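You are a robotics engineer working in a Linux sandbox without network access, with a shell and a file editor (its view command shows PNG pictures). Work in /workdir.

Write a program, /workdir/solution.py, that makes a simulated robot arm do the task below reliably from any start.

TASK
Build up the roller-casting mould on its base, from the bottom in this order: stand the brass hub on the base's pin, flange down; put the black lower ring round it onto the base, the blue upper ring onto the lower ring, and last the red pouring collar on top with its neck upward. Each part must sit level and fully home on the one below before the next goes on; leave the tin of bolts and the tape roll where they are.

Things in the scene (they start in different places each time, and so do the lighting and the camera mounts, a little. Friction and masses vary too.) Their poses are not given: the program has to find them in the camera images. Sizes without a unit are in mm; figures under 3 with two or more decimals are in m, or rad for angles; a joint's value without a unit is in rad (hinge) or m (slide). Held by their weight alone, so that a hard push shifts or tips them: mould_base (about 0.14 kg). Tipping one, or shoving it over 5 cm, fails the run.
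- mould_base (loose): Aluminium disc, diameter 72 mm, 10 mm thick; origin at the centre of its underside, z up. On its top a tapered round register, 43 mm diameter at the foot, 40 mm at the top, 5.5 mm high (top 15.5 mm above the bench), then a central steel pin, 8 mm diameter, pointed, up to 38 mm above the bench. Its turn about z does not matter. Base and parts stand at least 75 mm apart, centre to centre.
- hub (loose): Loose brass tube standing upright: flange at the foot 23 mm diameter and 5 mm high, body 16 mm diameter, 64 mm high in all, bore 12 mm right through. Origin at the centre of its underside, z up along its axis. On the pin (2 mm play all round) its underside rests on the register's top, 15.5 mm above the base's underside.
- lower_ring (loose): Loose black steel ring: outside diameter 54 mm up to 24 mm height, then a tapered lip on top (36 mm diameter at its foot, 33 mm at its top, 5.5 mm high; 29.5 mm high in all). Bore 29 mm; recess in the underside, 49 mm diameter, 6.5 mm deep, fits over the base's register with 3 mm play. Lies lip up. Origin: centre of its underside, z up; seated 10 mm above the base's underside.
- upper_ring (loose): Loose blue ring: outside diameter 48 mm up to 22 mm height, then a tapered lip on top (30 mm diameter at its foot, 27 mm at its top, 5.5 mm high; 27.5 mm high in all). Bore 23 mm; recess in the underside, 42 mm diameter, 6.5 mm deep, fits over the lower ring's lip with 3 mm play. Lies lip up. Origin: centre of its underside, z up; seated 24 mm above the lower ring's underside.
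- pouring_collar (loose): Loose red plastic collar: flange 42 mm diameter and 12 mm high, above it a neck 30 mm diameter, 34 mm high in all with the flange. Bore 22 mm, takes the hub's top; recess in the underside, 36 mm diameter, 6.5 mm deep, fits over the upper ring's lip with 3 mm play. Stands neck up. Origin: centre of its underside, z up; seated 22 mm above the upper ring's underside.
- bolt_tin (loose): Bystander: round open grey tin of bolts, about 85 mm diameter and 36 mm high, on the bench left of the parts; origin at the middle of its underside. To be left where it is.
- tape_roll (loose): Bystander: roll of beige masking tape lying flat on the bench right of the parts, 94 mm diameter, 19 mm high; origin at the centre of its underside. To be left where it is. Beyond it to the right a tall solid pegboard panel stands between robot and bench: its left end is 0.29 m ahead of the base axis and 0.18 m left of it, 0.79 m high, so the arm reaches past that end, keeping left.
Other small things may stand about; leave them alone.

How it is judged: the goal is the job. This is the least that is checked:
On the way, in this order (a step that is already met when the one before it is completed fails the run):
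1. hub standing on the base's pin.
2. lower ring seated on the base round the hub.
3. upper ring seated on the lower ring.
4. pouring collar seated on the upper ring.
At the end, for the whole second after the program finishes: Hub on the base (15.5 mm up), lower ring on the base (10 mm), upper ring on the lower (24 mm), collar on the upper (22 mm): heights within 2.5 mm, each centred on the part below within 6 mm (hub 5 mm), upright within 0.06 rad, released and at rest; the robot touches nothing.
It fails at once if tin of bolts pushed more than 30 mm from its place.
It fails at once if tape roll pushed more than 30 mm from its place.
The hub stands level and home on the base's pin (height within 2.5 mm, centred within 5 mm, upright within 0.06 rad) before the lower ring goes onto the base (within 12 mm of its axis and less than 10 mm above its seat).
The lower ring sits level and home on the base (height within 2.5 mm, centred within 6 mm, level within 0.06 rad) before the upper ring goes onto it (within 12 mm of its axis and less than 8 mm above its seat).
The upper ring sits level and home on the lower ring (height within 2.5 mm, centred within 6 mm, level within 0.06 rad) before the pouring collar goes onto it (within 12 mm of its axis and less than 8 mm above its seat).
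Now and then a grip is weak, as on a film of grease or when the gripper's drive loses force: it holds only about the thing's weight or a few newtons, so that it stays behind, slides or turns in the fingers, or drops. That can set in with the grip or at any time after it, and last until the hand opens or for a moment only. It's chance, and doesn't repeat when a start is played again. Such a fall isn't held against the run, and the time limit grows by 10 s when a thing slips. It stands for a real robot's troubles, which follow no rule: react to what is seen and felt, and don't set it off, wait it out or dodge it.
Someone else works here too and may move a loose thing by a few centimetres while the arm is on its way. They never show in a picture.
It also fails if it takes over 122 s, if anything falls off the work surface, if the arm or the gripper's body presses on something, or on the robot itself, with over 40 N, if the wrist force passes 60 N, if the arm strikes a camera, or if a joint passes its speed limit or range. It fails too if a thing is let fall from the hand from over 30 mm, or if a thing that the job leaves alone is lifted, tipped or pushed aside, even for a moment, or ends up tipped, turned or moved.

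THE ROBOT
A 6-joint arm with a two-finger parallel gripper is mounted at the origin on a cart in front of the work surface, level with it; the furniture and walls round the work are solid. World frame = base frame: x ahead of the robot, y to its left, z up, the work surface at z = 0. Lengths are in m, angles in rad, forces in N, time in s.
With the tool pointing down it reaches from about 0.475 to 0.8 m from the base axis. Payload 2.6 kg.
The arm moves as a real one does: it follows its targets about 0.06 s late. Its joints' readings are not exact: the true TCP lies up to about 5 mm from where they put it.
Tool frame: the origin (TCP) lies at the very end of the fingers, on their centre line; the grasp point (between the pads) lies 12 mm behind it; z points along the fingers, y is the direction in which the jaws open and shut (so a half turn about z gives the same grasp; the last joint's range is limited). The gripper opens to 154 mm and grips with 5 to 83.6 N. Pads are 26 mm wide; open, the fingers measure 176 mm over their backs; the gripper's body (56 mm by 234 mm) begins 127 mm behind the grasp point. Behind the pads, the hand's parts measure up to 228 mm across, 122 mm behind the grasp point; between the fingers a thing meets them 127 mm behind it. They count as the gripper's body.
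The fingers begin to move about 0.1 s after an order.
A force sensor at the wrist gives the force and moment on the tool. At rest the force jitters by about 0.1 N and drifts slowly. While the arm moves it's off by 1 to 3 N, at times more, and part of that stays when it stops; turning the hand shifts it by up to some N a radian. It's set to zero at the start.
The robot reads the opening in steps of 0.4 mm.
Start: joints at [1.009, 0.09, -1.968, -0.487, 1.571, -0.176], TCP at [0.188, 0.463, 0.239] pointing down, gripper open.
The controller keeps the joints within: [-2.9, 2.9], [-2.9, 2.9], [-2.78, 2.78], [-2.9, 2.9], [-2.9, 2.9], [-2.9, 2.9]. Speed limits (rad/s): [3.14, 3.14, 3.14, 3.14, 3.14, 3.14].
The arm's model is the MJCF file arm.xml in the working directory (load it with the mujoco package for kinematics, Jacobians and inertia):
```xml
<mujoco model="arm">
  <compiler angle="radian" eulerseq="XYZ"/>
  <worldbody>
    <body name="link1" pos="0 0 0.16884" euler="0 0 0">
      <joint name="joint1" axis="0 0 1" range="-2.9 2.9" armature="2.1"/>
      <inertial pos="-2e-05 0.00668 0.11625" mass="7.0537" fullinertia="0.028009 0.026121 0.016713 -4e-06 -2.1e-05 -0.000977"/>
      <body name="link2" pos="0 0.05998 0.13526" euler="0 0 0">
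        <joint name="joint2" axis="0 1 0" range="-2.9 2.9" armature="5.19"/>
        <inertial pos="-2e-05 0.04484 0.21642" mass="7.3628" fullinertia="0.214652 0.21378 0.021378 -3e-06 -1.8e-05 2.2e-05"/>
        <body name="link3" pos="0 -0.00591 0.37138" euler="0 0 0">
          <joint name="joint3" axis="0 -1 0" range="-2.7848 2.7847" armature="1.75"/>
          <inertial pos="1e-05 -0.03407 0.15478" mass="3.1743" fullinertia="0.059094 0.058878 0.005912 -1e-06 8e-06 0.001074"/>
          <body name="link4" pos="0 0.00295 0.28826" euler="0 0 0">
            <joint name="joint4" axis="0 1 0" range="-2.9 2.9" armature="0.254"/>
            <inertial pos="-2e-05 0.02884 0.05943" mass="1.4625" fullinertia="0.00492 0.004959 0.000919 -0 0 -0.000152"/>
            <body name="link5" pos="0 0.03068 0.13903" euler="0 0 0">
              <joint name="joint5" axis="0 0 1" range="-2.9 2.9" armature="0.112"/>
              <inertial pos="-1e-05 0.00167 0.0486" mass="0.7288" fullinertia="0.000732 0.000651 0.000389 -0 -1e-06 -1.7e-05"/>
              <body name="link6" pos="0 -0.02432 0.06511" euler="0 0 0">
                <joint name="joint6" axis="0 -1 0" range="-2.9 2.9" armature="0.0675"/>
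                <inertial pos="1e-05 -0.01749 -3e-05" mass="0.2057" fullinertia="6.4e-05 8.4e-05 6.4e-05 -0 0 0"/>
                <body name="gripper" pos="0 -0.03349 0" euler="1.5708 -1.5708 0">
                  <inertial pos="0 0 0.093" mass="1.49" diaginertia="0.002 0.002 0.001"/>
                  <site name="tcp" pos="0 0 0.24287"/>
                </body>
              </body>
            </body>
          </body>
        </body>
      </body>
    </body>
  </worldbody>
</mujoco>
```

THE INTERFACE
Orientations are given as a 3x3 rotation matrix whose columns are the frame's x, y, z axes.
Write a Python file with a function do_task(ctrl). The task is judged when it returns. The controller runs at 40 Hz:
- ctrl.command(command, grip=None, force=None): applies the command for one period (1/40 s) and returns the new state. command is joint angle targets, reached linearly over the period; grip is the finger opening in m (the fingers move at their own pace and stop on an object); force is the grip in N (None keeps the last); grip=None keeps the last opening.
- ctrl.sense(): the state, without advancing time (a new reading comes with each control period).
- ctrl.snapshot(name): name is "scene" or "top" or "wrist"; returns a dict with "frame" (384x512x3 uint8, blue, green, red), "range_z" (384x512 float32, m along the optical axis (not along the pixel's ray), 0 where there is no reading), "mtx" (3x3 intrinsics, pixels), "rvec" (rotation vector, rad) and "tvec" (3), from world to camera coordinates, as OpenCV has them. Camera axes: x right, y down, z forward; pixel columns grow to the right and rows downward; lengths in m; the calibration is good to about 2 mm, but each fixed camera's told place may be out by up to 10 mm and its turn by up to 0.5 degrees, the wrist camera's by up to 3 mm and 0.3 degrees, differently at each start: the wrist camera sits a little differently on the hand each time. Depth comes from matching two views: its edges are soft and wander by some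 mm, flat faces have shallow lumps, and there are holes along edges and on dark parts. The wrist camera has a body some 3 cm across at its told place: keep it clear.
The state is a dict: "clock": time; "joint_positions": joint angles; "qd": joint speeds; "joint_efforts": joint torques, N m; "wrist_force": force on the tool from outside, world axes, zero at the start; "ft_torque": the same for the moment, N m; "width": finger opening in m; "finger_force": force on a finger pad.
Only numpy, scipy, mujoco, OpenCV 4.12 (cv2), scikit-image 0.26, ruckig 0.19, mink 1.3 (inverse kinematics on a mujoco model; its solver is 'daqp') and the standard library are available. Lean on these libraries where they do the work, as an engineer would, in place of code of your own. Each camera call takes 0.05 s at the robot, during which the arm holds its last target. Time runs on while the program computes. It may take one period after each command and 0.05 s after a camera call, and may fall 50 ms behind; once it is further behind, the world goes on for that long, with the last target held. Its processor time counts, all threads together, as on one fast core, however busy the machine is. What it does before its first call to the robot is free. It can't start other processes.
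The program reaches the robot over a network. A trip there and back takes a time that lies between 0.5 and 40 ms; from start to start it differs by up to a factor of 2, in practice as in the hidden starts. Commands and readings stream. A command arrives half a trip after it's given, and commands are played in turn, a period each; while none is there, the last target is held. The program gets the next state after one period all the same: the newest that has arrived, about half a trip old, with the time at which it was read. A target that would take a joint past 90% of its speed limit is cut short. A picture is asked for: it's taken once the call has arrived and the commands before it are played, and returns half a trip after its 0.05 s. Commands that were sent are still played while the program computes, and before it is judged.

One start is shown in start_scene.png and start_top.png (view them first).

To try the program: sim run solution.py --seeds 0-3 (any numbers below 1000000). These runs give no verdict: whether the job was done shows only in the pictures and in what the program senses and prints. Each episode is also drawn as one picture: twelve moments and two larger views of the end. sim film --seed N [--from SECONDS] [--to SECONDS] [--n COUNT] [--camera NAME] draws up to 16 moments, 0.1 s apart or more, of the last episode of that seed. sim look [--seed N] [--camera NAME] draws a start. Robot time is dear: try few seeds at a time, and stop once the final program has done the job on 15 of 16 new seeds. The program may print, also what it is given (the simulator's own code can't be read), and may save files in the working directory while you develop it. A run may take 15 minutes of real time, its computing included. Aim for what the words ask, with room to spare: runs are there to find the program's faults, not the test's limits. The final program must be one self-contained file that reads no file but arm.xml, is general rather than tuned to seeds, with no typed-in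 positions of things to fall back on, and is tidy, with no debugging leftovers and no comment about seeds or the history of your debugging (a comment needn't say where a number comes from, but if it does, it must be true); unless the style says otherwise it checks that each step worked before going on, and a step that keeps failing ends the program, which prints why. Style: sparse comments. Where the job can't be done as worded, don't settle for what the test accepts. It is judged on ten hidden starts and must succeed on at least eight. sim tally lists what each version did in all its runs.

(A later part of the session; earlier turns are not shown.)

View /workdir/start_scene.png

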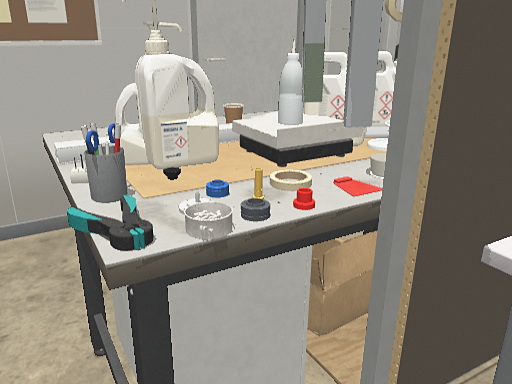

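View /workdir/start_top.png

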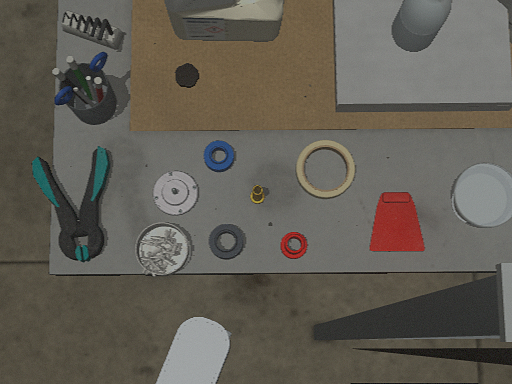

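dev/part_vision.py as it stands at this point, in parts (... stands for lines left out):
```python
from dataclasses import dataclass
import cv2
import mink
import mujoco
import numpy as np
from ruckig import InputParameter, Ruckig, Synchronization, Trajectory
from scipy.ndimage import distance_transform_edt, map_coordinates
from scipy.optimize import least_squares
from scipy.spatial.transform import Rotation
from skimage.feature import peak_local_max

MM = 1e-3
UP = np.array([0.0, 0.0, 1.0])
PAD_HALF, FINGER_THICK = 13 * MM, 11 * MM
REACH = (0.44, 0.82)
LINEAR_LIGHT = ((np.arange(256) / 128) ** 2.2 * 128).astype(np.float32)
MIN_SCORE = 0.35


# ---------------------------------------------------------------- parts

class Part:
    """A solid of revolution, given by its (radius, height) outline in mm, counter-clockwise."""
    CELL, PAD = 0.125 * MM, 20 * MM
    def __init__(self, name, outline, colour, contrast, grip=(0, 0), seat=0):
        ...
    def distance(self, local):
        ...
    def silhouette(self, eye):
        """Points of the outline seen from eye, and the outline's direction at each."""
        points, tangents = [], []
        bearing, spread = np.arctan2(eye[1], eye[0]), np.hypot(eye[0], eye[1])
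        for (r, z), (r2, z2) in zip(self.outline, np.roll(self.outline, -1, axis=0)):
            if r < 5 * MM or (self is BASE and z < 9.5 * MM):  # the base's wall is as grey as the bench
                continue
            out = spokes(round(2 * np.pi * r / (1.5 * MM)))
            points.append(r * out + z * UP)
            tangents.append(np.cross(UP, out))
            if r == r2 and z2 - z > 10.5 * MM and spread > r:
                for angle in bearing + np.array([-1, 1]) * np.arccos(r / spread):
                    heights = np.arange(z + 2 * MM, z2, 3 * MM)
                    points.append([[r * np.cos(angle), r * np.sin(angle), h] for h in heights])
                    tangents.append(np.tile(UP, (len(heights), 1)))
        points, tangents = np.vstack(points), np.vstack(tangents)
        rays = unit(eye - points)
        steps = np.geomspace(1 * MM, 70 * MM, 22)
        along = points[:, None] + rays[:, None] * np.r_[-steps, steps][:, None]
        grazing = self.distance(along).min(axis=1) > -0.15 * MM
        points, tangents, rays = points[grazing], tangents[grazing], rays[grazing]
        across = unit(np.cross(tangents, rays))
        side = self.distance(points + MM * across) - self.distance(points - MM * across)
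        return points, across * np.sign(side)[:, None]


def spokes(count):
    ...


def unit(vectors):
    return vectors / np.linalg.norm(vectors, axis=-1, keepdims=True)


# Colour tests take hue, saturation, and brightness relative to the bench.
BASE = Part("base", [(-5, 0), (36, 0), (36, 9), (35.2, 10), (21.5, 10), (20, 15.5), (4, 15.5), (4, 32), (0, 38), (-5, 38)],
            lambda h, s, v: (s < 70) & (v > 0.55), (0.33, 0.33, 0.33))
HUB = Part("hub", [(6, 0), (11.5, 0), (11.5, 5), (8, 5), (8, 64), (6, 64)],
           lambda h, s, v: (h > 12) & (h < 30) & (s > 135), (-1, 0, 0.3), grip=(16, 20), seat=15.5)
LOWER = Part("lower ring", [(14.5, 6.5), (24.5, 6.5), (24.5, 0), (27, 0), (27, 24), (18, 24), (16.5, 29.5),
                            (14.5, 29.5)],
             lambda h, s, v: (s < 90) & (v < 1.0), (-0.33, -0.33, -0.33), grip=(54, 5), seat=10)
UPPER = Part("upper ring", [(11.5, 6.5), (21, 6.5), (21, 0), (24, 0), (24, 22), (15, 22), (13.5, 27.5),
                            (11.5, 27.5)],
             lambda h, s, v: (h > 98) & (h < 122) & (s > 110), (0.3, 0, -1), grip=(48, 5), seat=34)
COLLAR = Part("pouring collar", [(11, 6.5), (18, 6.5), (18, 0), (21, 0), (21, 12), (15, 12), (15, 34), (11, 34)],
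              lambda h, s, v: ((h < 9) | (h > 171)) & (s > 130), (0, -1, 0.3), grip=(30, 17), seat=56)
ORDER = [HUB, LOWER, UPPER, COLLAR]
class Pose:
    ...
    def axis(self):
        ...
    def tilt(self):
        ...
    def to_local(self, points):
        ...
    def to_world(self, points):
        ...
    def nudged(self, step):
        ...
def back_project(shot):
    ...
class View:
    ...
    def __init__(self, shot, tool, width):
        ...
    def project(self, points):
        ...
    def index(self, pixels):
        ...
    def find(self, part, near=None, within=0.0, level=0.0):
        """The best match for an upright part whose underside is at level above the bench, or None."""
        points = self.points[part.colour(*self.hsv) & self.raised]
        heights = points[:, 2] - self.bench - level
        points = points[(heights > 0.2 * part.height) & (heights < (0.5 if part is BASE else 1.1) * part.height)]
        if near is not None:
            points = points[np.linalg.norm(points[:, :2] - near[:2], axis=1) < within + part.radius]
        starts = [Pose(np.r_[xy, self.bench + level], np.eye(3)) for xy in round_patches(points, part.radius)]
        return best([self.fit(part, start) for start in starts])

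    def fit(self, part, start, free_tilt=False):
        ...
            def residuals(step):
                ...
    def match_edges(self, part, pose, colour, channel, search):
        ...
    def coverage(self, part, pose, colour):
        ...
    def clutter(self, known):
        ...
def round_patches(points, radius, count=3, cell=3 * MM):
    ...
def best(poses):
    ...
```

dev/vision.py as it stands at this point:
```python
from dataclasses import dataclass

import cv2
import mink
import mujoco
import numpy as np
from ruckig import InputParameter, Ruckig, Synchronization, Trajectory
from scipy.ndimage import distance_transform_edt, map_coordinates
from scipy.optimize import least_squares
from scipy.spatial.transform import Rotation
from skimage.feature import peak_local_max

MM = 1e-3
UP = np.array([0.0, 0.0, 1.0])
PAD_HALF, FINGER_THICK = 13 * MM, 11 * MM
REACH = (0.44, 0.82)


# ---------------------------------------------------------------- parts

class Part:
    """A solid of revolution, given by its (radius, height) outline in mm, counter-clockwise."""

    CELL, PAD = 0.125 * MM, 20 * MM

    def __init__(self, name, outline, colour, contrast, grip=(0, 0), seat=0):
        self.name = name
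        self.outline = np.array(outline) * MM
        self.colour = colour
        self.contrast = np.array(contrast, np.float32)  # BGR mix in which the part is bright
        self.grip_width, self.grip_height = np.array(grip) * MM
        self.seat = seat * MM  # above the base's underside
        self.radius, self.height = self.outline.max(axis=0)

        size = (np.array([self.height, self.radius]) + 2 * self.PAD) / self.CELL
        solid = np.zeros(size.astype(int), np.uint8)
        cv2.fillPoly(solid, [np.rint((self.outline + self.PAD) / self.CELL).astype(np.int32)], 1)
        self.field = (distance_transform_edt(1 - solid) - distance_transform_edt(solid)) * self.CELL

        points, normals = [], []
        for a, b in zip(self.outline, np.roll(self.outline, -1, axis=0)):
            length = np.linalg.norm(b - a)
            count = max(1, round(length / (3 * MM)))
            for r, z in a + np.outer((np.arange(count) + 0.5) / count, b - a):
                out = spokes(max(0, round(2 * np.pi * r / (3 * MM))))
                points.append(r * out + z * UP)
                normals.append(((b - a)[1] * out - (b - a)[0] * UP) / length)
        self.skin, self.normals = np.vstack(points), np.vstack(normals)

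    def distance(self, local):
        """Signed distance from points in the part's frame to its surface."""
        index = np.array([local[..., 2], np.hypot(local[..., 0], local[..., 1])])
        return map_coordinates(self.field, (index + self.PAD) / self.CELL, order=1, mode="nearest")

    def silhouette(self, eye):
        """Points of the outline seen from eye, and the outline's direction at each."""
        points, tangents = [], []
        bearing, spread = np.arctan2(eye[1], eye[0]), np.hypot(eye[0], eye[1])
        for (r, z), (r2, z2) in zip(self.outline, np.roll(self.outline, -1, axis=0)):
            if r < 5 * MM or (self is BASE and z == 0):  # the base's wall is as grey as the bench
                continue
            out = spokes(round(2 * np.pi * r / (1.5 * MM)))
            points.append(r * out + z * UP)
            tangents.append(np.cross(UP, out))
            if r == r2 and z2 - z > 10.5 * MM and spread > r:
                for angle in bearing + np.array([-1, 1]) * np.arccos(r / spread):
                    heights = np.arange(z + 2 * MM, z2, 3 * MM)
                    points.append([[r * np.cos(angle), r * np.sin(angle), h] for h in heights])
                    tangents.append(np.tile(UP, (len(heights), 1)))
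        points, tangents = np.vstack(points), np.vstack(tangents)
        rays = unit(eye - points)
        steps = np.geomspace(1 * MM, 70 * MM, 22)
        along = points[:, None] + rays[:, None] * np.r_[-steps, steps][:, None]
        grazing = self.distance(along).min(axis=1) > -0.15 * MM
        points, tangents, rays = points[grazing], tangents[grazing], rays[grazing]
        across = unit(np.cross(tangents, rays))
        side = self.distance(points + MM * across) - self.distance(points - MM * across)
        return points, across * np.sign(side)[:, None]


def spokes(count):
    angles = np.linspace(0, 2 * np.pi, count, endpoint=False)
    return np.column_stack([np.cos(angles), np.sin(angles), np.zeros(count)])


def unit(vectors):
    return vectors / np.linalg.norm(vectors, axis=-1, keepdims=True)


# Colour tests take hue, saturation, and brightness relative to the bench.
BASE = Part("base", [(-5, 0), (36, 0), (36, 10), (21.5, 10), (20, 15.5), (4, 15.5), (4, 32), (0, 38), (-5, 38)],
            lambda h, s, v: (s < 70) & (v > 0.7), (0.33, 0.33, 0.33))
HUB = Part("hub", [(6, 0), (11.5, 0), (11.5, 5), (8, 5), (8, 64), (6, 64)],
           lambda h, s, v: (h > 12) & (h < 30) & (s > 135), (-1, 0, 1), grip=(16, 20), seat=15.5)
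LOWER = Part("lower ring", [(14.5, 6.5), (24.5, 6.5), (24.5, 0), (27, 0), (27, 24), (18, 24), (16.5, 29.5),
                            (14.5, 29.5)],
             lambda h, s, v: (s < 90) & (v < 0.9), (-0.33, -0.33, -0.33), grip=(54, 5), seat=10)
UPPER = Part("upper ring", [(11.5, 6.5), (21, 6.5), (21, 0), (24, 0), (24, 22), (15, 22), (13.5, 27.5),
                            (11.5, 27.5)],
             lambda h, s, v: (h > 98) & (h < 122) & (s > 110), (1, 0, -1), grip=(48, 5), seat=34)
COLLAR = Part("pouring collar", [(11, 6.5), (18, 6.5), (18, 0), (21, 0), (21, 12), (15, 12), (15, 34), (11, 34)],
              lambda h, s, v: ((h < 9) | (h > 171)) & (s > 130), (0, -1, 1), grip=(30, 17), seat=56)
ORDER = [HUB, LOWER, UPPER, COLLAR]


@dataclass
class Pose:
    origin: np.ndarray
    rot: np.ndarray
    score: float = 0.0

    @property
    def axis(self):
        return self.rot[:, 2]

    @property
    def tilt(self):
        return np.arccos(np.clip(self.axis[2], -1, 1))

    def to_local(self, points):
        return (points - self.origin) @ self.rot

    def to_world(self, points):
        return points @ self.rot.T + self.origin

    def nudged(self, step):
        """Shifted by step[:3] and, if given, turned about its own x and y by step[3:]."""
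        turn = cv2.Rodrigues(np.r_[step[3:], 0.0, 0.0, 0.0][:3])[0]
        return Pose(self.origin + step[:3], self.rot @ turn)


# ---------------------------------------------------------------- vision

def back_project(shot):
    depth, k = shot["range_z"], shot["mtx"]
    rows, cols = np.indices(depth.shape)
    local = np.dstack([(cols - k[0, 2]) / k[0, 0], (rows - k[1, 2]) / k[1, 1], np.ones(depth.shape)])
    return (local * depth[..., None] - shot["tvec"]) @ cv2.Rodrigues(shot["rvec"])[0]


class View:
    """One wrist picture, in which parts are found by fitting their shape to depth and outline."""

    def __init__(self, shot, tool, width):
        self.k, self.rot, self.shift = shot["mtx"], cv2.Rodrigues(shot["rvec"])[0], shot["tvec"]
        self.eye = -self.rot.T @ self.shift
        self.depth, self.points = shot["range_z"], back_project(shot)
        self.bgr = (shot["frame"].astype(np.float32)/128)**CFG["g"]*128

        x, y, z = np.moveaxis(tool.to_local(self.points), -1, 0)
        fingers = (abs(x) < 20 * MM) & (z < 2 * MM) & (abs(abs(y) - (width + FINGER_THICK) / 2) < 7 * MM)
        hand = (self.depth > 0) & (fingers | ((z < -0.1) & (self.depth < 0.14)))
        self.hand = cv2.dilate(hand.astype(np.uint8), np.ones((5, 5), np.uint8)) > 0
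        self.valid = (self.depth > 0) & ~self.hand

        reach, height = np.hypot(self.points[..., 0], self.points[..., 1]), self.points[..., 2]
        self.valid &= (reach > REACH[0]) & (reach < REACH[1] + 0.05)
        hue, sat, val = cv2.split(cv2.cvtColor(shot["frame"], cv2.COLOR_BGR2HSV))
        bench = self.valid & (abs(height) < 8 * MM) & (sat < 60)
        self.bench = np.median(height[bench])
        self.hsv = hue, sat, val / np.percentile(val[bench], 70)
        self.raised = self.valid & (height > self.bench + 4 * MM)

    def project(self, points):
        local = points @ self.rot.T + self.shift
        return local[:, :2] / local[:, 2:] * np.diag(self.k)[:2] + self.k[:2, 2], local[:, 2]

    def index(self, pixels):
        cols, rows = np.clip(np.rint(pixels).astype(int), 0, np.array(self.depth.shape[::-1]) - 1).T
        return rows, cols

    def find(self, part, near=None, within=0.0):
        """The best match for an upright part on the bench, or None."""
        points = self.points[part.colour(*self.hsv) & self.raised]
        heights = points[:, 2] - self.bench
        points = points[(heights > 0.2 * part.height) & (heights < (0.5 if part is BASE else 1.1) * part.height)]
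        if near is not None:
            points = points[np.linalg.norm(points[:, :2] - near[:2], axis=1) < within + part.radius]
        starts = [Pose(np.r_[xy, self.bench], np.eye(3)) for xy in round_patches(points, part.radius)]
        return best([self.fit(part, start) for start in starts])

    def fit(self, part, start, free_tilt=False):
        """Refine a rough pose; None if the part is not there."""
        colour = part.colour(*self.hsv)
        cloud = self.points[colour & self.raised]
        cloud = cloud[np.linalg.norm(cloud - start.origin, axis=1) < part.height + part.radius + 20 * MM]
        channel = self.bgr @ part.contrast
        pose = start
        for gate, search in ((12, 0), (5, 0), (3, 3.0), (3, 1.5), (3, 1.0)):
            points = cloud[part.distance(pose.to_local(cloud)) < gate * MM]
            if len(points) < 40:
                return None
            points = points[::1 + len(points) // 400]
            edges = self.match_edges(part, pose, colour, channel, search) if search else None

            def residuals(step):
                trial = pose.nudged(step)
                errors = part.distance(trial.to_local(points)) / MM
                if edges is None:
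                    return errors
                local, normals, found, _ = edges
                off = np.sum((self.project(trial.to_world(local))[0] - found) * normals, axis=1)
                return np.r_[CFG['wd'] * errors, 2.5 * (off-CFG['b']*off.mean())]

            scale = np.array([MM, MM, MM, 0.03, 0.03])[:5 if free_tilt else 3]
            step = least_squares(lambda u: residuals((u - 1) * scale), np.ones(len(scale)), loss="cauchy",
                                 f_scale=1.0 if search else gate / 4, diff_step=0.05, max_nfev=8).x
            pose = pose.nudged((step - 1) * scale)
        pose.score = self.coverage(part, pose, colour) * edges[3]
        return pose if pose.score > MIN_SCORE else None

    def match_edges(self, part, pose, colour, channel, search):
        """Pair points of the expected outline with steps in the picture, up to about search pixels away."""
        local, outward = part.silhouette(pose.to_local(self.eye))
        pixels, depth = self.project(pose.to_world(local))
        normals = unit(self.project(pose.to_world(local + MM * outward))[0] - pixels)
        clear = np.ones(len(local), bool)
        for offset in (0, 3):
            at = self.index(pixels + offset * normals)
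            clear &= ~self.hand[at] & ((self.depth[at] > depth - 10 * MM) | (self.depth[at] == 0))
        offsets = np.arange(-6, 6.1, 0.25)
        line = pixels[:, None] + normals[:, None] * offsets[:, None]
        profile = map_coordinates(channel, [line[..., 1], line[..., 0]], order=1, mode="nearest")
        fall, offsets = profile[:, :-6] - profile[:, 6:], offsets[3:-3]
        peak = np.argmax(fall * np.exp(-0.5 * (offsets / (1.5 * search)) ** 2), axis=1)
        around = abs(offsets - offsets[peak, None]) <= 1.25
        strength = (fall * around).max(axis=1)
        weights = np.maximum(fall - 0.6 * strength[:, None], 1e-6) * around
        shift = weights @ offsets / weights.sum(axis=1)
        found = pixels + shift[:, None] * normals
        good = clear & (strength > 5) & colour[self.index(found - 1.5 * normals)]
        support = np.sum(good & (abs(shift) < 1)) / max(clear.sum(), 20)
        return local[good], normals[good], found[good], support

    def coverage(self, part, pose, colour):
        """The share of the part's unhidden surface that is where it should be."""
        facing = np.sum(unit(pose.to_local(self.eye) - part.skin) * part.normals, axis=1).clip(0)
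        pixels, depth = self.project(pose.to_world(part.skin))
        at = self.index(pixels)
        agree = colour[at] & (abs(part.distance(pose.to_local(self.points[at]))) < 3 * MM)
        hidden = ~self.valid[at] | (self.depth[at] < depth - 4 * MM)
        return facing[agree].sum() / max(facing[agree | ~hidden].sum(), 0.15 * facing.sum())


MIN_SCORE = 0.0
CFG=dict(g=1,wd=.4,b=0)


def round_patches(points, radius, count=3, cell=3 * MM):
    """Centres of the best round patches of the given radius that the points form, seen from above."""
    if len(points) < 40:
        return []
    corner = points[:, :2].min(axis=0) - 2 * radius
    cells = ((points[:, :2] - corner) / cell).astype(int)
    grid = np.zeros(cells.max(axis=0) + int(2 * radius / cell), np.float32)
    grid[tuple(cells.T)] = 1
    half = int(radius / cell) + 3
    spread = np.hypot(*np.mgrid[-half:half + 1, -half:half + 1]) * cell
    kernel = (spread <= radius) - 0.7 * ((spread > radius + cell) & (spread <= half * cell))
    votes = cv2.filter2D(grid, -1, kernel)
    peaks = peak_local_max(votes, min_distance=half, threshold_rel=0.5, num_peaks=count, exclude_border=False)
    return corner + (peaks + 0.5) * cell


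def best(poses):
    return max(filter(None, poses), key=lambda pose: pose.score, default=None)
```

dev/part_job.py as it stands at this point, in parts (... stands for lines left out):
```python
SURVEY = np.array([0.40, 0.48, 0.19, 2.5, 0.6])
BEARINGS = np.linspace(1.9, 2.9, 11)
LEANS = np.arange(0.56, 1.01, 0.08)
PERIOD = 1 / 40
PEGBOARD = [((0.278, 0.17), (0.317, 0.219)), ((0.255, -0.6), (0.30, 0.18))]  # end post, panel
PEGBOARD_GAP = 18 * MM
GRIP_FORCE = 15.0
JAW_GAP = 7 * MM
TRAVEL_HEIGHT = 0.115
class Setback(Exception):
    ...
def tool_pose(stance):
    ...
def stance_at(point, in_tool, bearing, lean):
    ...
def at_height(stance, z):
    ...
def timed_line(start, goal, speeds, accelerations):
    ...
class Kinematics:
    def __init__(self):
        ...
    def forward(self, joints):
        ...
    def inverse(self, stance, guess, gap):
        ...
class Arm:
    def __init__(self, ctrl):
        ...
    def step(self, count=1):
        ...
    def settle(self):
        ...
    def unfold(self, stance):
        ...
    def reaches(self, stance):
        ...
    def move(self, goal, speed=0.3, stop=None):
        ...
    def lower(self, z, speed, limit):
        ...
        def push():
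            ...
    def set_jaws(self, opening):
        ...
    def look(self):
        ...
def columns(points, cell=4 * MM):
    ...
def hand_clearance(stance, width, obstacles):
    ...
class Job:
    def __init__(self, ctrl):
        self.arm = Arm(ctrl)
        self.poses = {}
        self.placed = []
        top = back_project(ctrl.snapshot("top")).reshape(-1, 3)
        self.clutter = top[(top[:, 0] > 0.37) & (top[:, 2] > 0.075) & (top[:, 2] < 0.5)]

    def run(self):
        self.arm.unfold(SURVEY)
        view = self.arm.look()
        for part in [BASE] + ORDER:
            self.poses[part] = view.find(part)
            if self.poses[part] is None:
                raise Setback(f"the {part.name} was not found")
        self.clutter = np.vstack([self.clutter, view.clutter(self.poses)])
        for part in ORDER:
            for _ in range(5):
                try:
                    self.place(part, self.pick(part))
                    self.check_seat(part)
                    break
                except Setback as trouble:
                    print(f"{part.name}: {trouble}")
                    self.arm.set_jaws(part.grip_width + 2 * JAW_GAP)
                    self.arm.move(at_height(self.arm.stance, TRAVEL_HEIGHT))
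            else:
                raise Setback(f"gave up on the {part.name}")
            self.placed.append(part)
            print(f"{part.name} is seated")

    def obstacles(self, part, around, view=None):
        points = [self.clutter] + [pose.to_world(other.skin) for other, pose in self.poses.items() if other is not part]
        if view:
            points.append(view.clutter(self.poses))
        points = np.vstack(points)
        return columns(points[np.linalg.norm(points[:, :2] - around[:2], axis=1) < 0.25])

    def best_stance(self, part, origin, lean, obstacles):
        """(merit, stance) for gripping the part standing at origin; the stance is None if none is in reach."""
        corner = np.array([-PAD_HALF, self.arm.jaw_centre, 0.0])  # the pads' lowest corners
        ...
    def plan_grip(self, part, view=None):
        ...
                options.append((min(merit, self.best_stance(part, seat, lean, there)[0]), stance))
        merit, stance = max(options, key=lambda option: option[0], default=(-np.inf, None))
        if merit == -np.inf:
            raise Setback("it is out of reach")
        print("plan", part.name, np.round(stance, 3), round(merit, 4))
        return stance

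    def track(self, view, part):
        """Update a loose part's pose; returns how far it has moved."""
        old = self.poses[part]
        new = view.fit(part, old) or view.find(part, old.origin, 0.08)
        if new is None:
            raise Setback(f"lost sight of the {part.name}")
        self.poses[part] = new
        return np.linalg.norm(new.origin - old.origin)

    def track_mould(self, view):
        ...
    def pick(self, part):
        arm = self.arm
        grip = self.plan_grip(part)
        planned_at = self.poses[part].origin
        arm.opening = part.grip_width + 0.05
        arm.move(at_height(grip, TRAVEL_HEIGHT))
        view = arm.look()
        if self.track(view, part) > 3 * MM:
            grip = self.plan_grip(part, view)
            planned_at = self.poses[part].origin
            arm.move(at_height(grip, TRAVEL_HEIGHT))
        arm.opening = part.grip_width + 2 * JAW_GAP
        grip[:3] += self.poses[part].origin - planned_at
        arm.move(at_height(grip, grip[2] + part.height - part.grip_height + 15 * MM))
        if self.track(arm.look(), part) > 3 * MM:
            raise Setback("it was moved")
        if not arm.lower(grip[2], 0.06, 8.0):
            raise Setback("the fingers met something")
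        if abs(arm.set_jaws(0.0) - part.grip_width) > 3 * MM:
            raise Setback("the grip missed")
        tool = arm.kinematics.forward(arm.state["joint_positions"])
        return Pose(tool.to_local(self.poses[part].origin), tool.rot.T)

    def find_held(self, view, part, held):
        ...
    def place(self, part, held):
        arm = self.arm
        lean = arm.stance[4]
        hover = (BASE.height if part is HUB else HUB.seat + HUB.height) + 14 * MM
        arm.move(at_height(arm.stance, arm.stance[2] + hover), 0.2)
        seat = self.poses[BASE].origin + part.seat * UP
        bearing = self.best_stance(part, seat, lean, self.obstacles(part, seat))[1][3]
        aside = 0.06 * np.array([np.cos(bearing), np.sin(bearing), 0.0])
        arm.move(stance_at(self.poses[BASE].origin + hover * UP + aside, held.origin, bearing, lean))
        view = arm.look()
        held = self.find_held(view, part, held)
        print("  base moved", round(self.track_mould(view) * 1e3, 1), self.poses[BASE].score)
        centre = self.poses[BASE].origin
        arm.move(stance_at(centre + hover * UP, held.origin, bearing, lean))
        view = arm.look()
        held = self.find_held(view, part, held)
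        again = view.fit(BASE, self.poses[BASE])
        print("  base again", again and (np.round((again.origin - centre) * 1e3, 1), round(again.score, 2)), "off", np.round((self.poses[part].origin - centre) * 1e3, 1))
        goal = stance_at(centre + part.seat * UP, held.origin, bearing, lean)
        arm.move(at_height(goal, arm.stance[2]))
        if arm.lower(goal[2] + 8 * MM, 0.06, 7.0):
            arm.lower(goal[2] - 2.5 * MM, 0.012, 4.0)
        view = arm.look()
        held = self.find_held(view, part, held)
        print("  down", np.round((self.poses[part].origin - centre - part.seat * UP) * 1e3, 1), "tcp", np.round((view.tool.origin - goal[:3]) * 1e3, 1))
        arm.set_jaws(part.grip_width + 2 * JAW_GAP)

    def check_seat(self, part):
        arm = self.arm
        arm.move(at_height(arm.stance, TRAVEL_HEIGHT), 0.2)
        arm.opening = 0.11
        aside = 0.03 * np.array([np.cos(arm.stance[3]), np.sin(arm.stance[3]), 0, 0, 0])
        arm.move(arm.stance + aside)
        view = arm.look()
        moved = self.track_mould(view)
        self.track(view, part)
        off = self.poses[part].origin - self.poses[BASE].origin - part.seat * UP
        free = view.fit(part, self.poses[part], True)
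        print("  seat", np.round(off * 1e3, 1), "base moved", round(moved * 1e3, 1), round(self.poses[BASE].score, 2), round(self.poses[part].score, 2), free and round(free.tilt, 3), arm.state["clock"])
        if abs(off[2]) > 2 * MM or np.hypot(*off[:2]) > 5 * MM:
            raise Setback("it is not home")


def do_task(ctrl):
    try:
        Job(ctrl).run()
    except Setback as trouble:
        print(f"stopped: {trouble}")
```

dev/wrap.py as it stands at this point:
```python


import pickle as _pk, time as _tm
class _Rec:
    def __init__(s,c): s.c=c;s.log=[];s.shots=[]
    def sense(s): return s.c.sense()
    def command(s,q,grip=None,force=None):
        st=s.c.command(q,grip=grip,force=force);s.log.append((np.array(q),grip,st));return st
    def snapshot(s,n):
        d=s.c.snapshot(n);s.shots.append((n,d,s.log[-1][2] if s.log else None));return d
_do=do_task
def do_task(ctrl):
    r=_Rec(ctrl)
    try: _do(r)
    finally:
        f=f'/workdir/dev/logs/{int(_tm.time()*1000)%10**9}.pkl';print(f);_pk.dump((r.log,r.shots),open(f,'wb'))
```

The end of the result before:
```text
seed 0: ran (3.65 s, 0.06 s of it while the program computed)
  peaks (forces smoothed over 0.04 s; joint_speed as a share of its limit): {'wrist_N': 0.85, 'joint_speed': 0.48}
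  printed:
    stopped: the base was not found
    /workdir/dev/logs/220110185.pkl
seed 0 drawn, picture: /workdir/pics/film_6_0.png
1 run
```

```bash
cd /workdir; cat > dev/rep.py <<'E'
import sys,pickle,glob,time,os
exec(open('dev/part_vision.py').read()+open('dev/part_job.py').read())
np.set_printoptions(precision=2,suppress=True,linewidth=200)
class Fake:
    def __init__(s,shots):s.shots=[x for x in shots if x[0]=='wrist'];s.i=0
    def sense(s):return s.shots[s.i][2]
    def command(s,*a,**k):return s.shots[s.i][2]
    def snapshot(s,n):return s.shots[s.i][1]
def load(f=None):
    f=f or max(glob.glob('dev/logs/*.pkl'),key=os.path.getmtime)
    if not f.endswith('pkl'):f=f'dev/logs/{f}.pkl'
    log,shots=pickle.load(open(f,'rb'));F=Fake(shots);a=Arm(F);V=[]
    for F.i in range(len(F.shots)):
        v=a.look();v.frame=F.shots[F.i][1]['frame'];v.state=F.shots[F.i][2];V.append(v)
    return log,V,a
def sheet(V,name='dev/a.png',crop=(120,340,130,390),n=6,sc=1.2):
    I=[cv2.putText(cv2.resize(v.frame[crop[0]:crop[1],crop[2]:crop[3]],None,fx=sc,fy=sc),f"{i} {v.state['clock']:.1f}",(3,14),0,.5,(0,255,255)) for i,v in enumerate(V)]
    I+=[I[0]*0]*(-len(I)%n);cv2.imwrite(name,np.vstack([np.hstack(I[i:i+n]) for i in range(0,len(I),n)]))
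E
cat > dev/t3.py <<'E'
exec(open('dev/rep.py').read())
log,V,a=load();v=V[0];print(v.bench,v.valid.sum(),v.raised.sum(),a.jaw_centre,v.tool.origin)
MIN_SCORE=-1
for P in [BASE]+ORDER:print(P.name,v.find(P))
E
python dev/t3.py
```

```text
0.00139752885393344 94739 33751 0.0013525854962189929 [0.4  0.48 0.19]
base Pose(origin=array([0.43, 0.42, 0.  ]), rot=array([[1., 0., 0.],
       [0., 1., 0.],
       [0., 0., 1.]]), score=np.float64(0.0))
hub Pose(origin=array([0.42, 0.31, 0.  ]), rot=array([[1., 0., 0.],
       [0., 1., 0.],
       [0., 0., 1.]]), score=np.float64(0.7062603795317753))
lower ring Pose(origin=array([0.51, 0.37, 0.  ]), rot=array([[1., 0., 0.],
       [0., 1., 0.],
       [0., 0., 1.]]), score=np.float64(0.9127906976744186))
upper ring Pose(origin=array([0.51, 0.5 , 0.  ]), rot=array([[1., 0., 0.],
       [0., 1., 0.],
       [0., 0., 1.]]), score=np.float64(0.818403917132993))
pouring collar Pose(origin=array([0.57, 0.43, 0.  ]), rot=array([[1., 0., 0.],
       [0., 1., 0.],
       [0., 0., 1.]]), score=np.float64(0.9090619737489113))
```

```bash
cd /workdir; sed -i 's/(36, 0), (36, 9), (35.2, 10), (21.5, 10)/(35.2, 0), (35.2, 10), (21.5, 10)/; s/self is BASE and z < 9.5 \* MM/self is BASE and z == 0/' dev/part_vision.py; python dev/t3.py | grep -o "score.*"; cat dev/part_vision.py dev/part_job.py dev/wrap.py > dev/try1.py; sim run dev/try1.py --seeds 0
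```

```text
score=np.float64(0.9497466636753172))
score=np.float64(0.7062603795317753))
score=np.float64(0.9127906976744186))
score=np.float64(0.818403917132993))
score=np.float64(0.9090619737489113))
seed 0: stopped at 89.53 s: the program stopped with an error, or used up its computing time (89.53 s, 2.52 s of it while the program computed)
  peaks (forces smoothed over 0.04 s; joint_speed as a share of its limit): {'wrist_N': 5.39, 'joint_speed': 0.56}
  printed:
    Traceback (most recent call last):
      File "/workdir/dev/try1.py", line 644, in do_task
        f=f'/workdir/dev/logs/{int(_tm.time()*1000)%10**9}.pkl';print(f);_pk.dump((r.log,r.shots),open(f,'wb'))
                                                                         ~~~~~~~~^^^^^^^^^^^^^^^^^^^^^^^^^^^^^^
    OSError: [Errno 27] File too large
    plan hub [0.432 0.308 0.03  2.4   0.8  ] -0.0002
      held [-27.8   1.1  14.2] shift [-0.   0.  -0.5] 0.68 0.017
      base moved 0.8 0.9969434876542032
      held [-28.    1.1  14.1] shift [-0.2  0.  -0.1] 0.67 0.008
      base again None off [-1.6  1.4 51.7]
      held [-28.    1.2  14. ] shift [-0.1  0.   0.1] 0.81 0.008
      down [ 0.9  0.5 -0.7] tcp [ 0.9  0.5 -0.7]
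      seat [ 1.2  1.1 -0.6] base moved 0.4 0.96 0.6 0.014 13.3583
    hub is seated
    plan lower ring [0.512 0.365 0.015 2.3   0.8  ] 0.0007
      held [-16.1   1.1   3.1] shift [-0.  -0.1 -0.1] 0.73 0.007
      base moved 1.2 0.877029207820551
      held [-15.9   1.    3. ] shift [0.1 0.  0.2] 0.87 0.011
      base again (array([-0.5, -0.7, -0.2]), np.float64(0.81)) off [-0.4  0.7 93.5]
      held [-15.9   1.1   3. ] shift [-0.2 -0.1 -0. ] 0.91 0.015
      down [ 0.5 -0.4 -0.3] tcp [ 0.6 -0.3 -0.3]
      seat [ 0.8  0.6 -0.2] base moved 0.4 0.73 0.86 0.036 25.6833
    lower ring is seated
    plan upper ring [0.517 0.495 0.013 2.4   0.56 ] 0.0024
      held [-15.7   1.    4. ] shift [-0.9 -0.8 -2.1] 0.93 0.009
      base moved 0.4 0.749869997806927
      held [-15.7   1.    4. ] shift [ 0.  0. -0.] 0.83 0.004
      base again (array([-0.6, -0.5, -0.4]), np.float64(0.98)) off [-1.9  1.3 92.2]
      held [-15.7   1.1   3.9] shift [-0.1 -0.   0.1] 0.94 0.014
      down [ 1.2  0.4 -0.6] tcp [ 1.2  0.4 -0.7]
      seat [ 1.4  0.6 -0.1] base moved 0.6 0.86 0.91 0.017 36.4833
    upper ring is seated
    plan pouring collar [0.578 0.424 0.028 2.4   0.8  ] 0.0022
      held [-25.3   1.   11. ] shift [-0.   0.2  0. ] 0.93 0.009
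      base moved 91.4 0.3740367266736323
      held [-25.2   0.9  11.2] shift [ 0.2 -0.  -0.1] 0.9 0.005
      base again None off [-0.6  0.1 93.3]
      held [-25.3   0.9  11.2] shift [-0.1  0.1  0. ] 0.94 0.013
      down [-0.1 -0.1 -2.7] tcp [ 0.  -0.2 -2.7]
    pouring collar: lost sight of the base
    plan pouring collar [0.443 0.511 0.085 2.9   0.56 ] 0.0031
    plan pouring collar [0.42  0.504 0.026 2.4   0.56 ] -0.0028
      held [-21.2   1.   12.8] shift [-0.  -1.7 -0.1] 0.87 0.022
      base moved 88.8 0.4588482331650842
      held [-21.2   0.8  12.9] shift [ 0.1  0.1 -0.1] 0.88 0.01
      base again None off [-0.9  1.1 93. ]
      held [-21.    1.   12.9] shift [ 0.1 -0.2  0.1] 0.82 0.029
      down [ 0.6 -0.   5.7] tcp [0.5 0.1 5.6]
      seat [ 2.8  1.2 -4.8] base moved 3.3 0.49 0.69 0.009 59.6083
    pouring collar: it is not home
    plan pouring collar [0.442 0.416 0.086 2.4   0.56 ] 0.0027
      held [-22.6   1.1  13.9] shift [-0.1  0.5 -0.5] 0.74 0.053
      base moved 3.2 0.5360033865375825
      held [-22.6   1.1  14.1] shift [ 0.  -0.1 -0.2] 0.79 0.053
      base again None off [-1.4  1.9 92.4]
      held [-22.2   1.2  13.8] shift [ 0.1 -0.2  0.5] 0.53 0.024
      down [ 0.1 -0.3 -2.1] tcp [-0.1 -0.1 -2.6]
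      seat [-0.6  1.5 -5. ] base moved 1.4 0.49 0.52 0.012 69.7583
    pouring collar: it is not home
    plan pouring collar [0.439 0.418 0.086 2.4   0.56 ] 0.003
      held [-23.    1.   14.8] shift [-0.4  0.1 -1.9] 0.76 0.048
      base moved 1.1 0.4097682240036122
      held [-22.8   1.5  14.6] shift [-0.3 -0.3  0.3] 0.77 0.042
      base again None off [-1.3  1.5 93.6]
      held [-22.5   1.2  14.2] shift [0.2 0.1 0.5] 0.67 0.014
      down [ 0.2 -0.  -2.1] tcp [-0.  -0.1 -2.6]
      seat [-0.4  1.6 -4.8] base moved 1.4 0.38 0.6 0.016 79.4917
    pouring collar: it is not home
    plan pouring collar [0.44  0.418 0.086 2.4   0.56 ] 0.0028
      held [-22.    1.1  13.2] shift [-0.4  0.1 -0.4] 0.74 0.045
      base moved 1.1 0.4252477891214576
      held [-21.9   1.2  13.5] shift [ 0.1 -0.2 -0.2] 0.79 0.043
      base again None off [-1.5  1.9 91.7]
      held [-21.7   1.2  13.1] shift [-0.  -0.   0.5] 0.65 0.008
      down [-0.1 -0.2 -2.1] tcp [-0.  -0.1 -2.6]
      seat [ 0.   1.  -4.5] base moved 0.7 0.47 0.58 0.014 88.775
    pouring collar: it is not home
    stopped: gave up on the pouring collar
    /workdir/dev/logs/220478765.pkl
seed 0 drawn, picture: /workdir/pics/film_7_0.png
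1 run
```

View /workdir/pics/film_7_0.png

```bash
cd /workdir; ls -la dev/logs; sim film --seed 0 --from 4 --to 46 --n 16 --camera wrist
```

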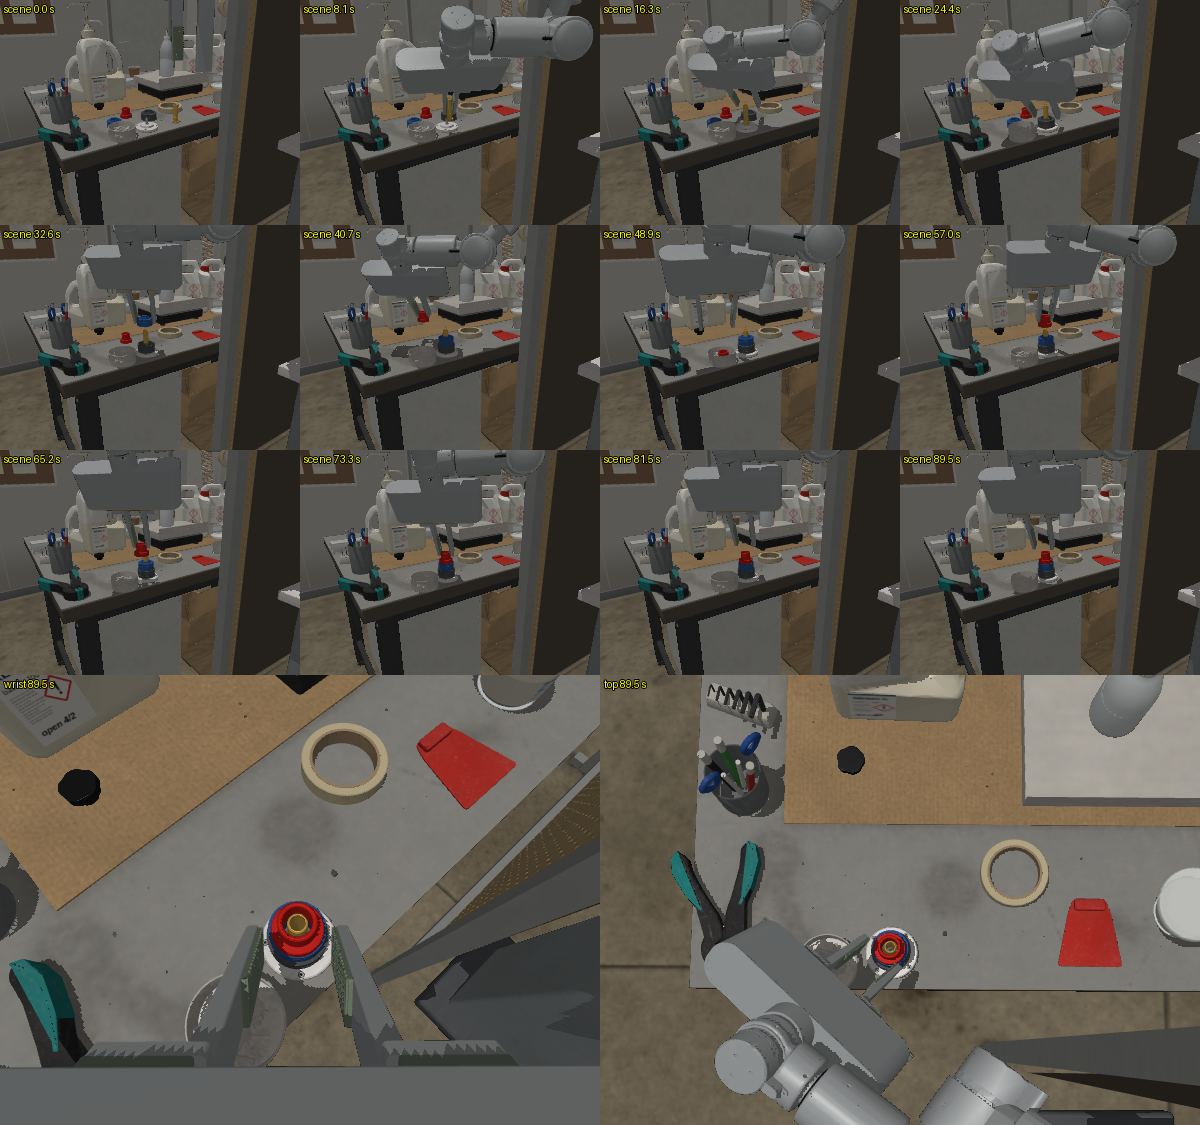

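```text
total 68272
drwxr-xr-x 2 agent agent     4096 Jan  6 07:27 .
drwxr-xr-x 3 agent agent     4096 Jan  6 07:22 ..
-rw-r--r-- 1 agent agent  2793453 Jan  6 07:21 220110185.pkl
-rw-r--r-- 1 agent agent 67108864 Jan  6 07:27 220478765.pkl
picture: /workdir/pics/part_1_0.png
```

```bash
cd /workdir; rm dev/logs/*; python - <<'E'
s=open('dev/part_vision.py').read()
s=s.replace('''        starts = [Pose(np.r_[xy, self.bench + level], np.eye(3)) for xy in round_patches(points, part.radius)]
        return best([self.fit(part, start) for start in starts])
''','''        return best([self.fit_standing(part, xy, level) for xy in round_patches(points, part.radius)])

    def fit_standing(self, part, xy, level, outline=True):
        """Refine the place of an upright part; None unless it is found at the given level."""
        pose = self.fit(part, Pose(np.r_[xy[:2], self.bench + level], np.eye(3)), outline=outline)
        return pose if pose and abs(pose.origin[2] - self.bench - level) < 2.2 * MM else None
''')
s=s.replace("def fit(self, part, start, free_tilt=False):","def fit(self, part, start, free_tilt=False, outline=True):")
s=s.replace("(3, 1.5), (3, 1.0)):","(3, 1.5), (3, 1.0))[:5 if outline else 2]:")
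s=s.replace("* edges[3]\n","* (edges[3] if outline else 1.0)\n")
s=s.replace("MIN_SCORE = 0.35","MIN_SCORE = 0.45")
open('dev/part_vision.py','w').write(s)

s=open('dev/part_job.py').read()
a=s.index("    def run(self):");b=s.index("    def obstacles(")
s=s[:a]+'''    def run(self):
        self.arm.unfold(SURVEY)
        view = self.arm.look()
        for part in [BASE] + ORDER:
            self.poses[part] = view.find(part)
            if self.poses[part] is None:
                raise Setback(f"the {part.name} was not found")
        self.clutter = np.vstack([self.clutter, view.clutter(self.poses)])
        for part in ORDER:
            for _ in range(3):
                try:
                    self.place(part, self.pick(part))
                    self.check_seat(part)
                    break
                except Setback as trouble:
                    print(f"{part.name}: {trouble}", self.arm.state["clock"], self.arm.state["width"], self.arm.state["finger_force"])
                    if "was moved" not in str(trouble):
                        self.arm.look()
                        self.arm.move(at_height(self.arm.stance, TRAVEL_HEIGHT))
                        self.arm.move(SURVEY)
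                        self.arm.look()
                        raise
                    self.arm.move(at_height(self.arm.stance, TRAVEL_HEIGHT))
            else:
                raise Setback(f"gave up on the {part.name}")
            print(f"{part.name} is seated")

'''+s[b:]
a=s.index("    def track(self");b=s.index("    def pick(")
s=s[:a]+'''    def track(self, view, part, level=0.0):
        """Update a standing part's pose; returns how far it has moved."""
        old = self.poses[part].origin
        new = view.fit_standing(part, old, level) or view.find(part, old, 0.08, level)
        if new is None:
            raise Setback(f"lost sight of the {part.name}")
        self.poses[part] = new
        print("  track", part.name, np.round((new.origin - old) * 1e3, 1), round(new.score, 2), round((new.origin[2] - view.bench - level) * 1e3, 1))
        return new.origin - old

    def track_mould(self, view):
        """Update the base and what is on it, led by the topmost, which is the least hidden."""
        *lower, top = [BASE] + self.placed
        shift = self.track(view, top, top.seat)
        for part in lower:
            expected = self.poses[part].origin + shift
            found = view.fit_standing(part, expected, part.seat)
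            print("    lower", part.name, found and (np.round((found.origin - expected) * 1e3, 1), round(found.score, 2)))
            trusted = found and found.score > 0.6 and np.linalg.norm(found.origin - expected) < 5 * MM
            self.poses[part] = found if trusted else Pose(expected, np.eye(3))

    def seat_of(self, part, view):
        """Where the part belongs: between the axes of the hub and of the part below, as both have play."""
        guides = {HUB: [BASE], LOWER: [BASE, HUB], UPPER: [LOWER, HUB], COLLAR: [UPPER, HUB]}[part]
        return np.r_[np.mean([self.poses[guide].origin[:2] for guide in guides], axis=0), view.bench + part.seat]

'''+s[b:]
s=s.replace("if self.track(view, part) > 3 * MM:","if np.linalg.norm(self.track(view, part)) > 3 * MM:").replace("if self.track(arm.look(), part) > 3 * MM:","if np.linalg.norm(self.track(arm.look(), part)) > 3 * MM:")
a=s.index('        print("  base moved"');b=s.index("def do_task")
s=s[:a]+'''        self.track_mould(view)
        seat = self.seat_of(part, view)
        goal = stance_at(seat, held.origin, bearing, lean)
        arm.move(at_height(goal, arm.stance[2]))
        view = arm.look()
        held = self.find_held(view, part, held)
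        again = view.fit_standing(BASE, self.poses[BASE].origin, 0.0, outline=False)
        print("  base again", again and (np.round((again.origin - self.poses[BASE].origin) * 1e3, 1), round(again.score, 2)), "off", np.round((self.poses[part].origin - seat) * 1e3, 1))
        if again is None or np.linalg.norm(again.origin - self.poses[BASE].origin) > 6 * MM:
            raise Setback("the mould has shifted")
        goal = stance_at(seat, held.origin, bearing, lean)
        arm.move(at_height(goal, arm.stance[2]))
        if arm.lower(goal[2] + 8 * MM, 0.06, 7.0):
            arm.lower(goal[2] - 2.5 * MM, 0.012, 4.0)
        view = arm.look()
        held = self.find_held(view, part, held)
        print("  down", np.round((self.poses[part].origin - seat) * 1e3, 1), "tcp", np.round((view.tool.origin - goal[:3]) * 1e3, 1))
        if self.poses[part].origin[2] > seat[2] + 2 * MM:
            raise Setback("it does not go home")
        arm.set_jaws(part.grip_width + 2 * JAW_GAP)

    def check_seat(self, part):
        arm = self.arm
        arm.move(at_height(arm.stance, TRAVEL_HEIGHT), 0.2)
        arm.opening = 0.11
        aside = 0.03 * np.array([np.cos(arm.stance[3]), np.sin(arm.stance[3]), 0, 0, 0])
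        arm.move(arm.stance + aside)
        view = arm.look()
        self.placed.append(part)
        self.track_mould(view)
        off = self.poses[part].origin - self.seat_of(part, view)
        free = view.fit(part, self.poses[part], True)
        print("  seat", np.round(off * 1e3, 1), free and round(free.tilt, 3), arm.state["clock"])
        if abs(off[2]) > 2 * MM or np.hypot(*off[:2]) > 5 * MM:
            raise Setback("it is not home")


'''+s[b:]
open('dev/part_job.py','w').write(s)

s=open('dev/wrap.py').read()
s=s.replace("_pk.dump((r.log,r.shots),open(f,'wb'))","_pk.dump((r.log,[(n,dict(d,range_z=(d['range_z']*2e4+.5).clip(0,65535).astype('u2')),st) for n,d,st in r.shots][:63]),open(f,'wb'))")
open('dev/wrap.py','w').write(s)
s=open('dev/rep.py').read()
s=s.replace("F=Fake(shots)","shots=[(n,dict(d,range_z=d['range_z'].astype('f4')/2e4),st) for n,d,st in shots];F=Fake(shots)")
open('dev/rep.py','w').write(s)
E
cat dev/part_vision.py dev/part_job.py dev/wrap.py > dev/try1.py; sim run dev/try1.py --seeds 1-3
```

```text
seed 1: ran (3.67 s, 0.08 s of it while the program computed)
  peaks (forces smoothed over 0.04 s; joint_speed as a share of its limit): {'wrist_N': 0.86, 'joint_speed': 0.48}
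  printed:
    stopped: the hub was not found
    /workdir/dev/logs/220662635.pkl
seed 2: ran (49.85 s, 1.5 s of it while the program computed)
  peaks (forces smoothed over 0.04 s; joint_speed as a share of its limit): {'wrist_N': 4.6, 'joint_speed': 0.54}; upsets: ['hub was moved 19 mm at 3.0 s']
  printed:
    plan hub [0.512 0.366 0.032 2.3   0.8  ] 0.0014
      track hub [17.7 -9.7 -1.6] 0.76 -0.1
    plan hub [0.529 0.356 0.031 2.3   0.88 ] 0.001
      track hub [-0.   0.  -0.6] 0.82 -0.4
      held [-29.2   0.9  12.8] shift [-0.2  0.2 -0.8] 0.73 0.017
      track base [ 0.4  0.7 -0.5] 0.94 -0.0
      held [-28.7   1.3  12.7] shift [-0.2 -0.4  0.5] 0.62 0.019
      base again (array([ 0.3, -0.5, -0.5]), np.float64(1.0)) off [-1.1  0.4 36.1]
      held [-29.3   1.1  12.9] shift [ 0.   0.3 -0.6] 0.67 0.016
      down [ 1.1  0.9 -1.2] tcp [ 1.   0.6 -0.6]
      track hub [ 0.2 -0.2  0.5] 0.87 -0.8
        lower base (array([ 0. , -0.1, -0.7]), np.float64(0.89))
      seat [ 1.   1.  -0.8] 0.017 14.3083
    hub is seated
    plan lower ring [0.428 0.309 0.015 2.6   0.72 ] 0.0005
      track lower ring [ 1.1 -0.5 -1.8] 0.86 -1.0
      track lower ring [-0.3  0.1 -0.3] 0.89 -0.7
      held [-16.6   0.9   3.7] shift [ 0.   0.2 -0.6] 0.84 0.007
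      track hub [-0.3 -0.3 -1.1] 0.67 -1.9
        lower base (array([-0.3, -0.2,  1.1]), np.float64(0.95))
      held [-16.7   0.9   3.5] shift [-0.2  0.   0.1] 0.86 0.003
      base again (array([ 0.9, -1.1, -0.2]), np.float64(0.98)) off [-1.   0.5 82.1]
      held [-16.7   1.    3.5] shift [-0.  -0.1  0.1] 0.87 0.006
      down [ 0.7  0.2 -1.2] tcp [ 0.7  0.3 -1.3]
      track lower ring [ 0.  -0.3  0.6] 0.89 -0.5
        lower base (array([ 0.5, -0.2, -0.5]), np.float64(0.67))
        lower hub (array([-0.1,  0.2,  0.5]), np.float64(0.89))
      seat [ 0.5  0.2 -0.5] 0.02 26.5667
    lower ring is seated
    plan upper ring [0.439 0.413 0.013 2.4   0.56 ] 0.0026
      track upper ring [ 0.1  0.2 -0.5] 0.83 -0.8
      track upper ring [-0.1  0.2 -0.5] 0.95 -0.8
      held [-15.5   0.9   3. ] shift [-1.6 -1.  -0.4] 0.88 0.006
      track lower ring [-0.4  0.7  0.4] 0.87 -0.4
        lower base (array([ 0.9, -0.4,  0.2]), np.float64(0.59))
        lower hub (array([ 0.2, -0.1,  0.6]), np.float64(0.93))
      held [-15.5   0.9   3. ] shift [ 0.1 -0.   0. ] 0.76 0.008
      base again (array([ 0.7, -0.7, -0.1]), np.float64(0.94)) off [-0.5  0.4 57.7]
      held [-15.4   0.9   2.9] shift [-0.1 -0.   0.1] 0.95 0.008
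      down [ 1.3  0.  -1. ] tcp [ 1.3  0.  -1. ]
      track upper ring [ 0.  -0.2  0.3] 0.77 -0.7
        lower base (array([ 0.7, -0.2, -0.5]), np.float64(0.77))
        lower hub (array([-0.1,  0.4, -0.7]), np.float64(0.9))
        lower lower ring (array([ 0.4, -0.1, -0.1]), np.float64(0.91))
      seat [ 1.1 -0.1 -0.7] 0.012 37.7667
    upper ring is seated
    plan pouring collar [0.573 0.427 0.029 2.3   0.8  ] 0.0019
      track pouring collar [ 0.9 -0.3 -1.3] 0.95 -0.6
      track pouring collar [-0.1  0.3 -0.3] 0.85 -0.5
      held [-25.6   1.   11.4] shift [-0.4 -0.1 -0.5] 0.69 0.008
      track upper ring [0.  0.2 0.1] 0.78 -0.4
        lower base None
        lower hub (array([ 0. , -0.1, -1. ]), np.float64(0.78))
        lower lower ring None
      held [-25.5   0.9  11.3] shift [0.1 0.  0.1] 0.79 0.007
      base again (array([-0. , -0.7, -0.2]), np.float64(0.89)) off [-0.6  0.7 36.9]
      held [-25.5   0.9  11.3] shift [-0.  0.  0.] 0.94 0.008
      down [ 0.7  0.2 -1.3] tcp [ 0.7  0.2 -1.3]
      track pouring collar [-0.1  0.2  0.4] 0.78 -0.9
        lower base (array([-0.1, -0.1, -0.7]), np.float64(0.83))
        lower hub (array([ 0.6, -0.5, -0.3]), np.float64(0.84))
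        lower lower ring (array([ 0.1, -0.3, -0.6]), np.float64(0.73))
        lower upper ring None
      seat [ 0.4  0.4 -0.9] 0.029 48.2417
    pouring collar is seated
    /workdir/dev/logs/220787600.pkl
seed 3: ran (11.92 s, 0.43 s of it while the program computed)
  peaks (forces smoothed over 0.04 s; joint_speed as a share of its limit): {'wrist_N': 3.86, 'joint_speed': 0.54}; upsets: ['hub was moved 25 mm at 1.4 s']
  printed:
    plan hub [0.562 0.448 0.034 2.4   0.72 ] 0.0011
      track hub [ 0.2 -1.2 -1.4] 0.85 0.4
      track hub [ 0.1  0.1 -0.5] 0.89 -0.0
    hub: it slipped 8.325 0.015372 14.99989968171576
    stopped: it slipped
    /workdir/dev/logs/220692103.pkl
seed 1 drawn, picture: /workdir/pics/film_10_1.png
seed 2 drawn, picture: /workdir/pics/film_10_2.png
seed 3 drawn, picture: /workdir/pics/film_10_3.png
3 run
```

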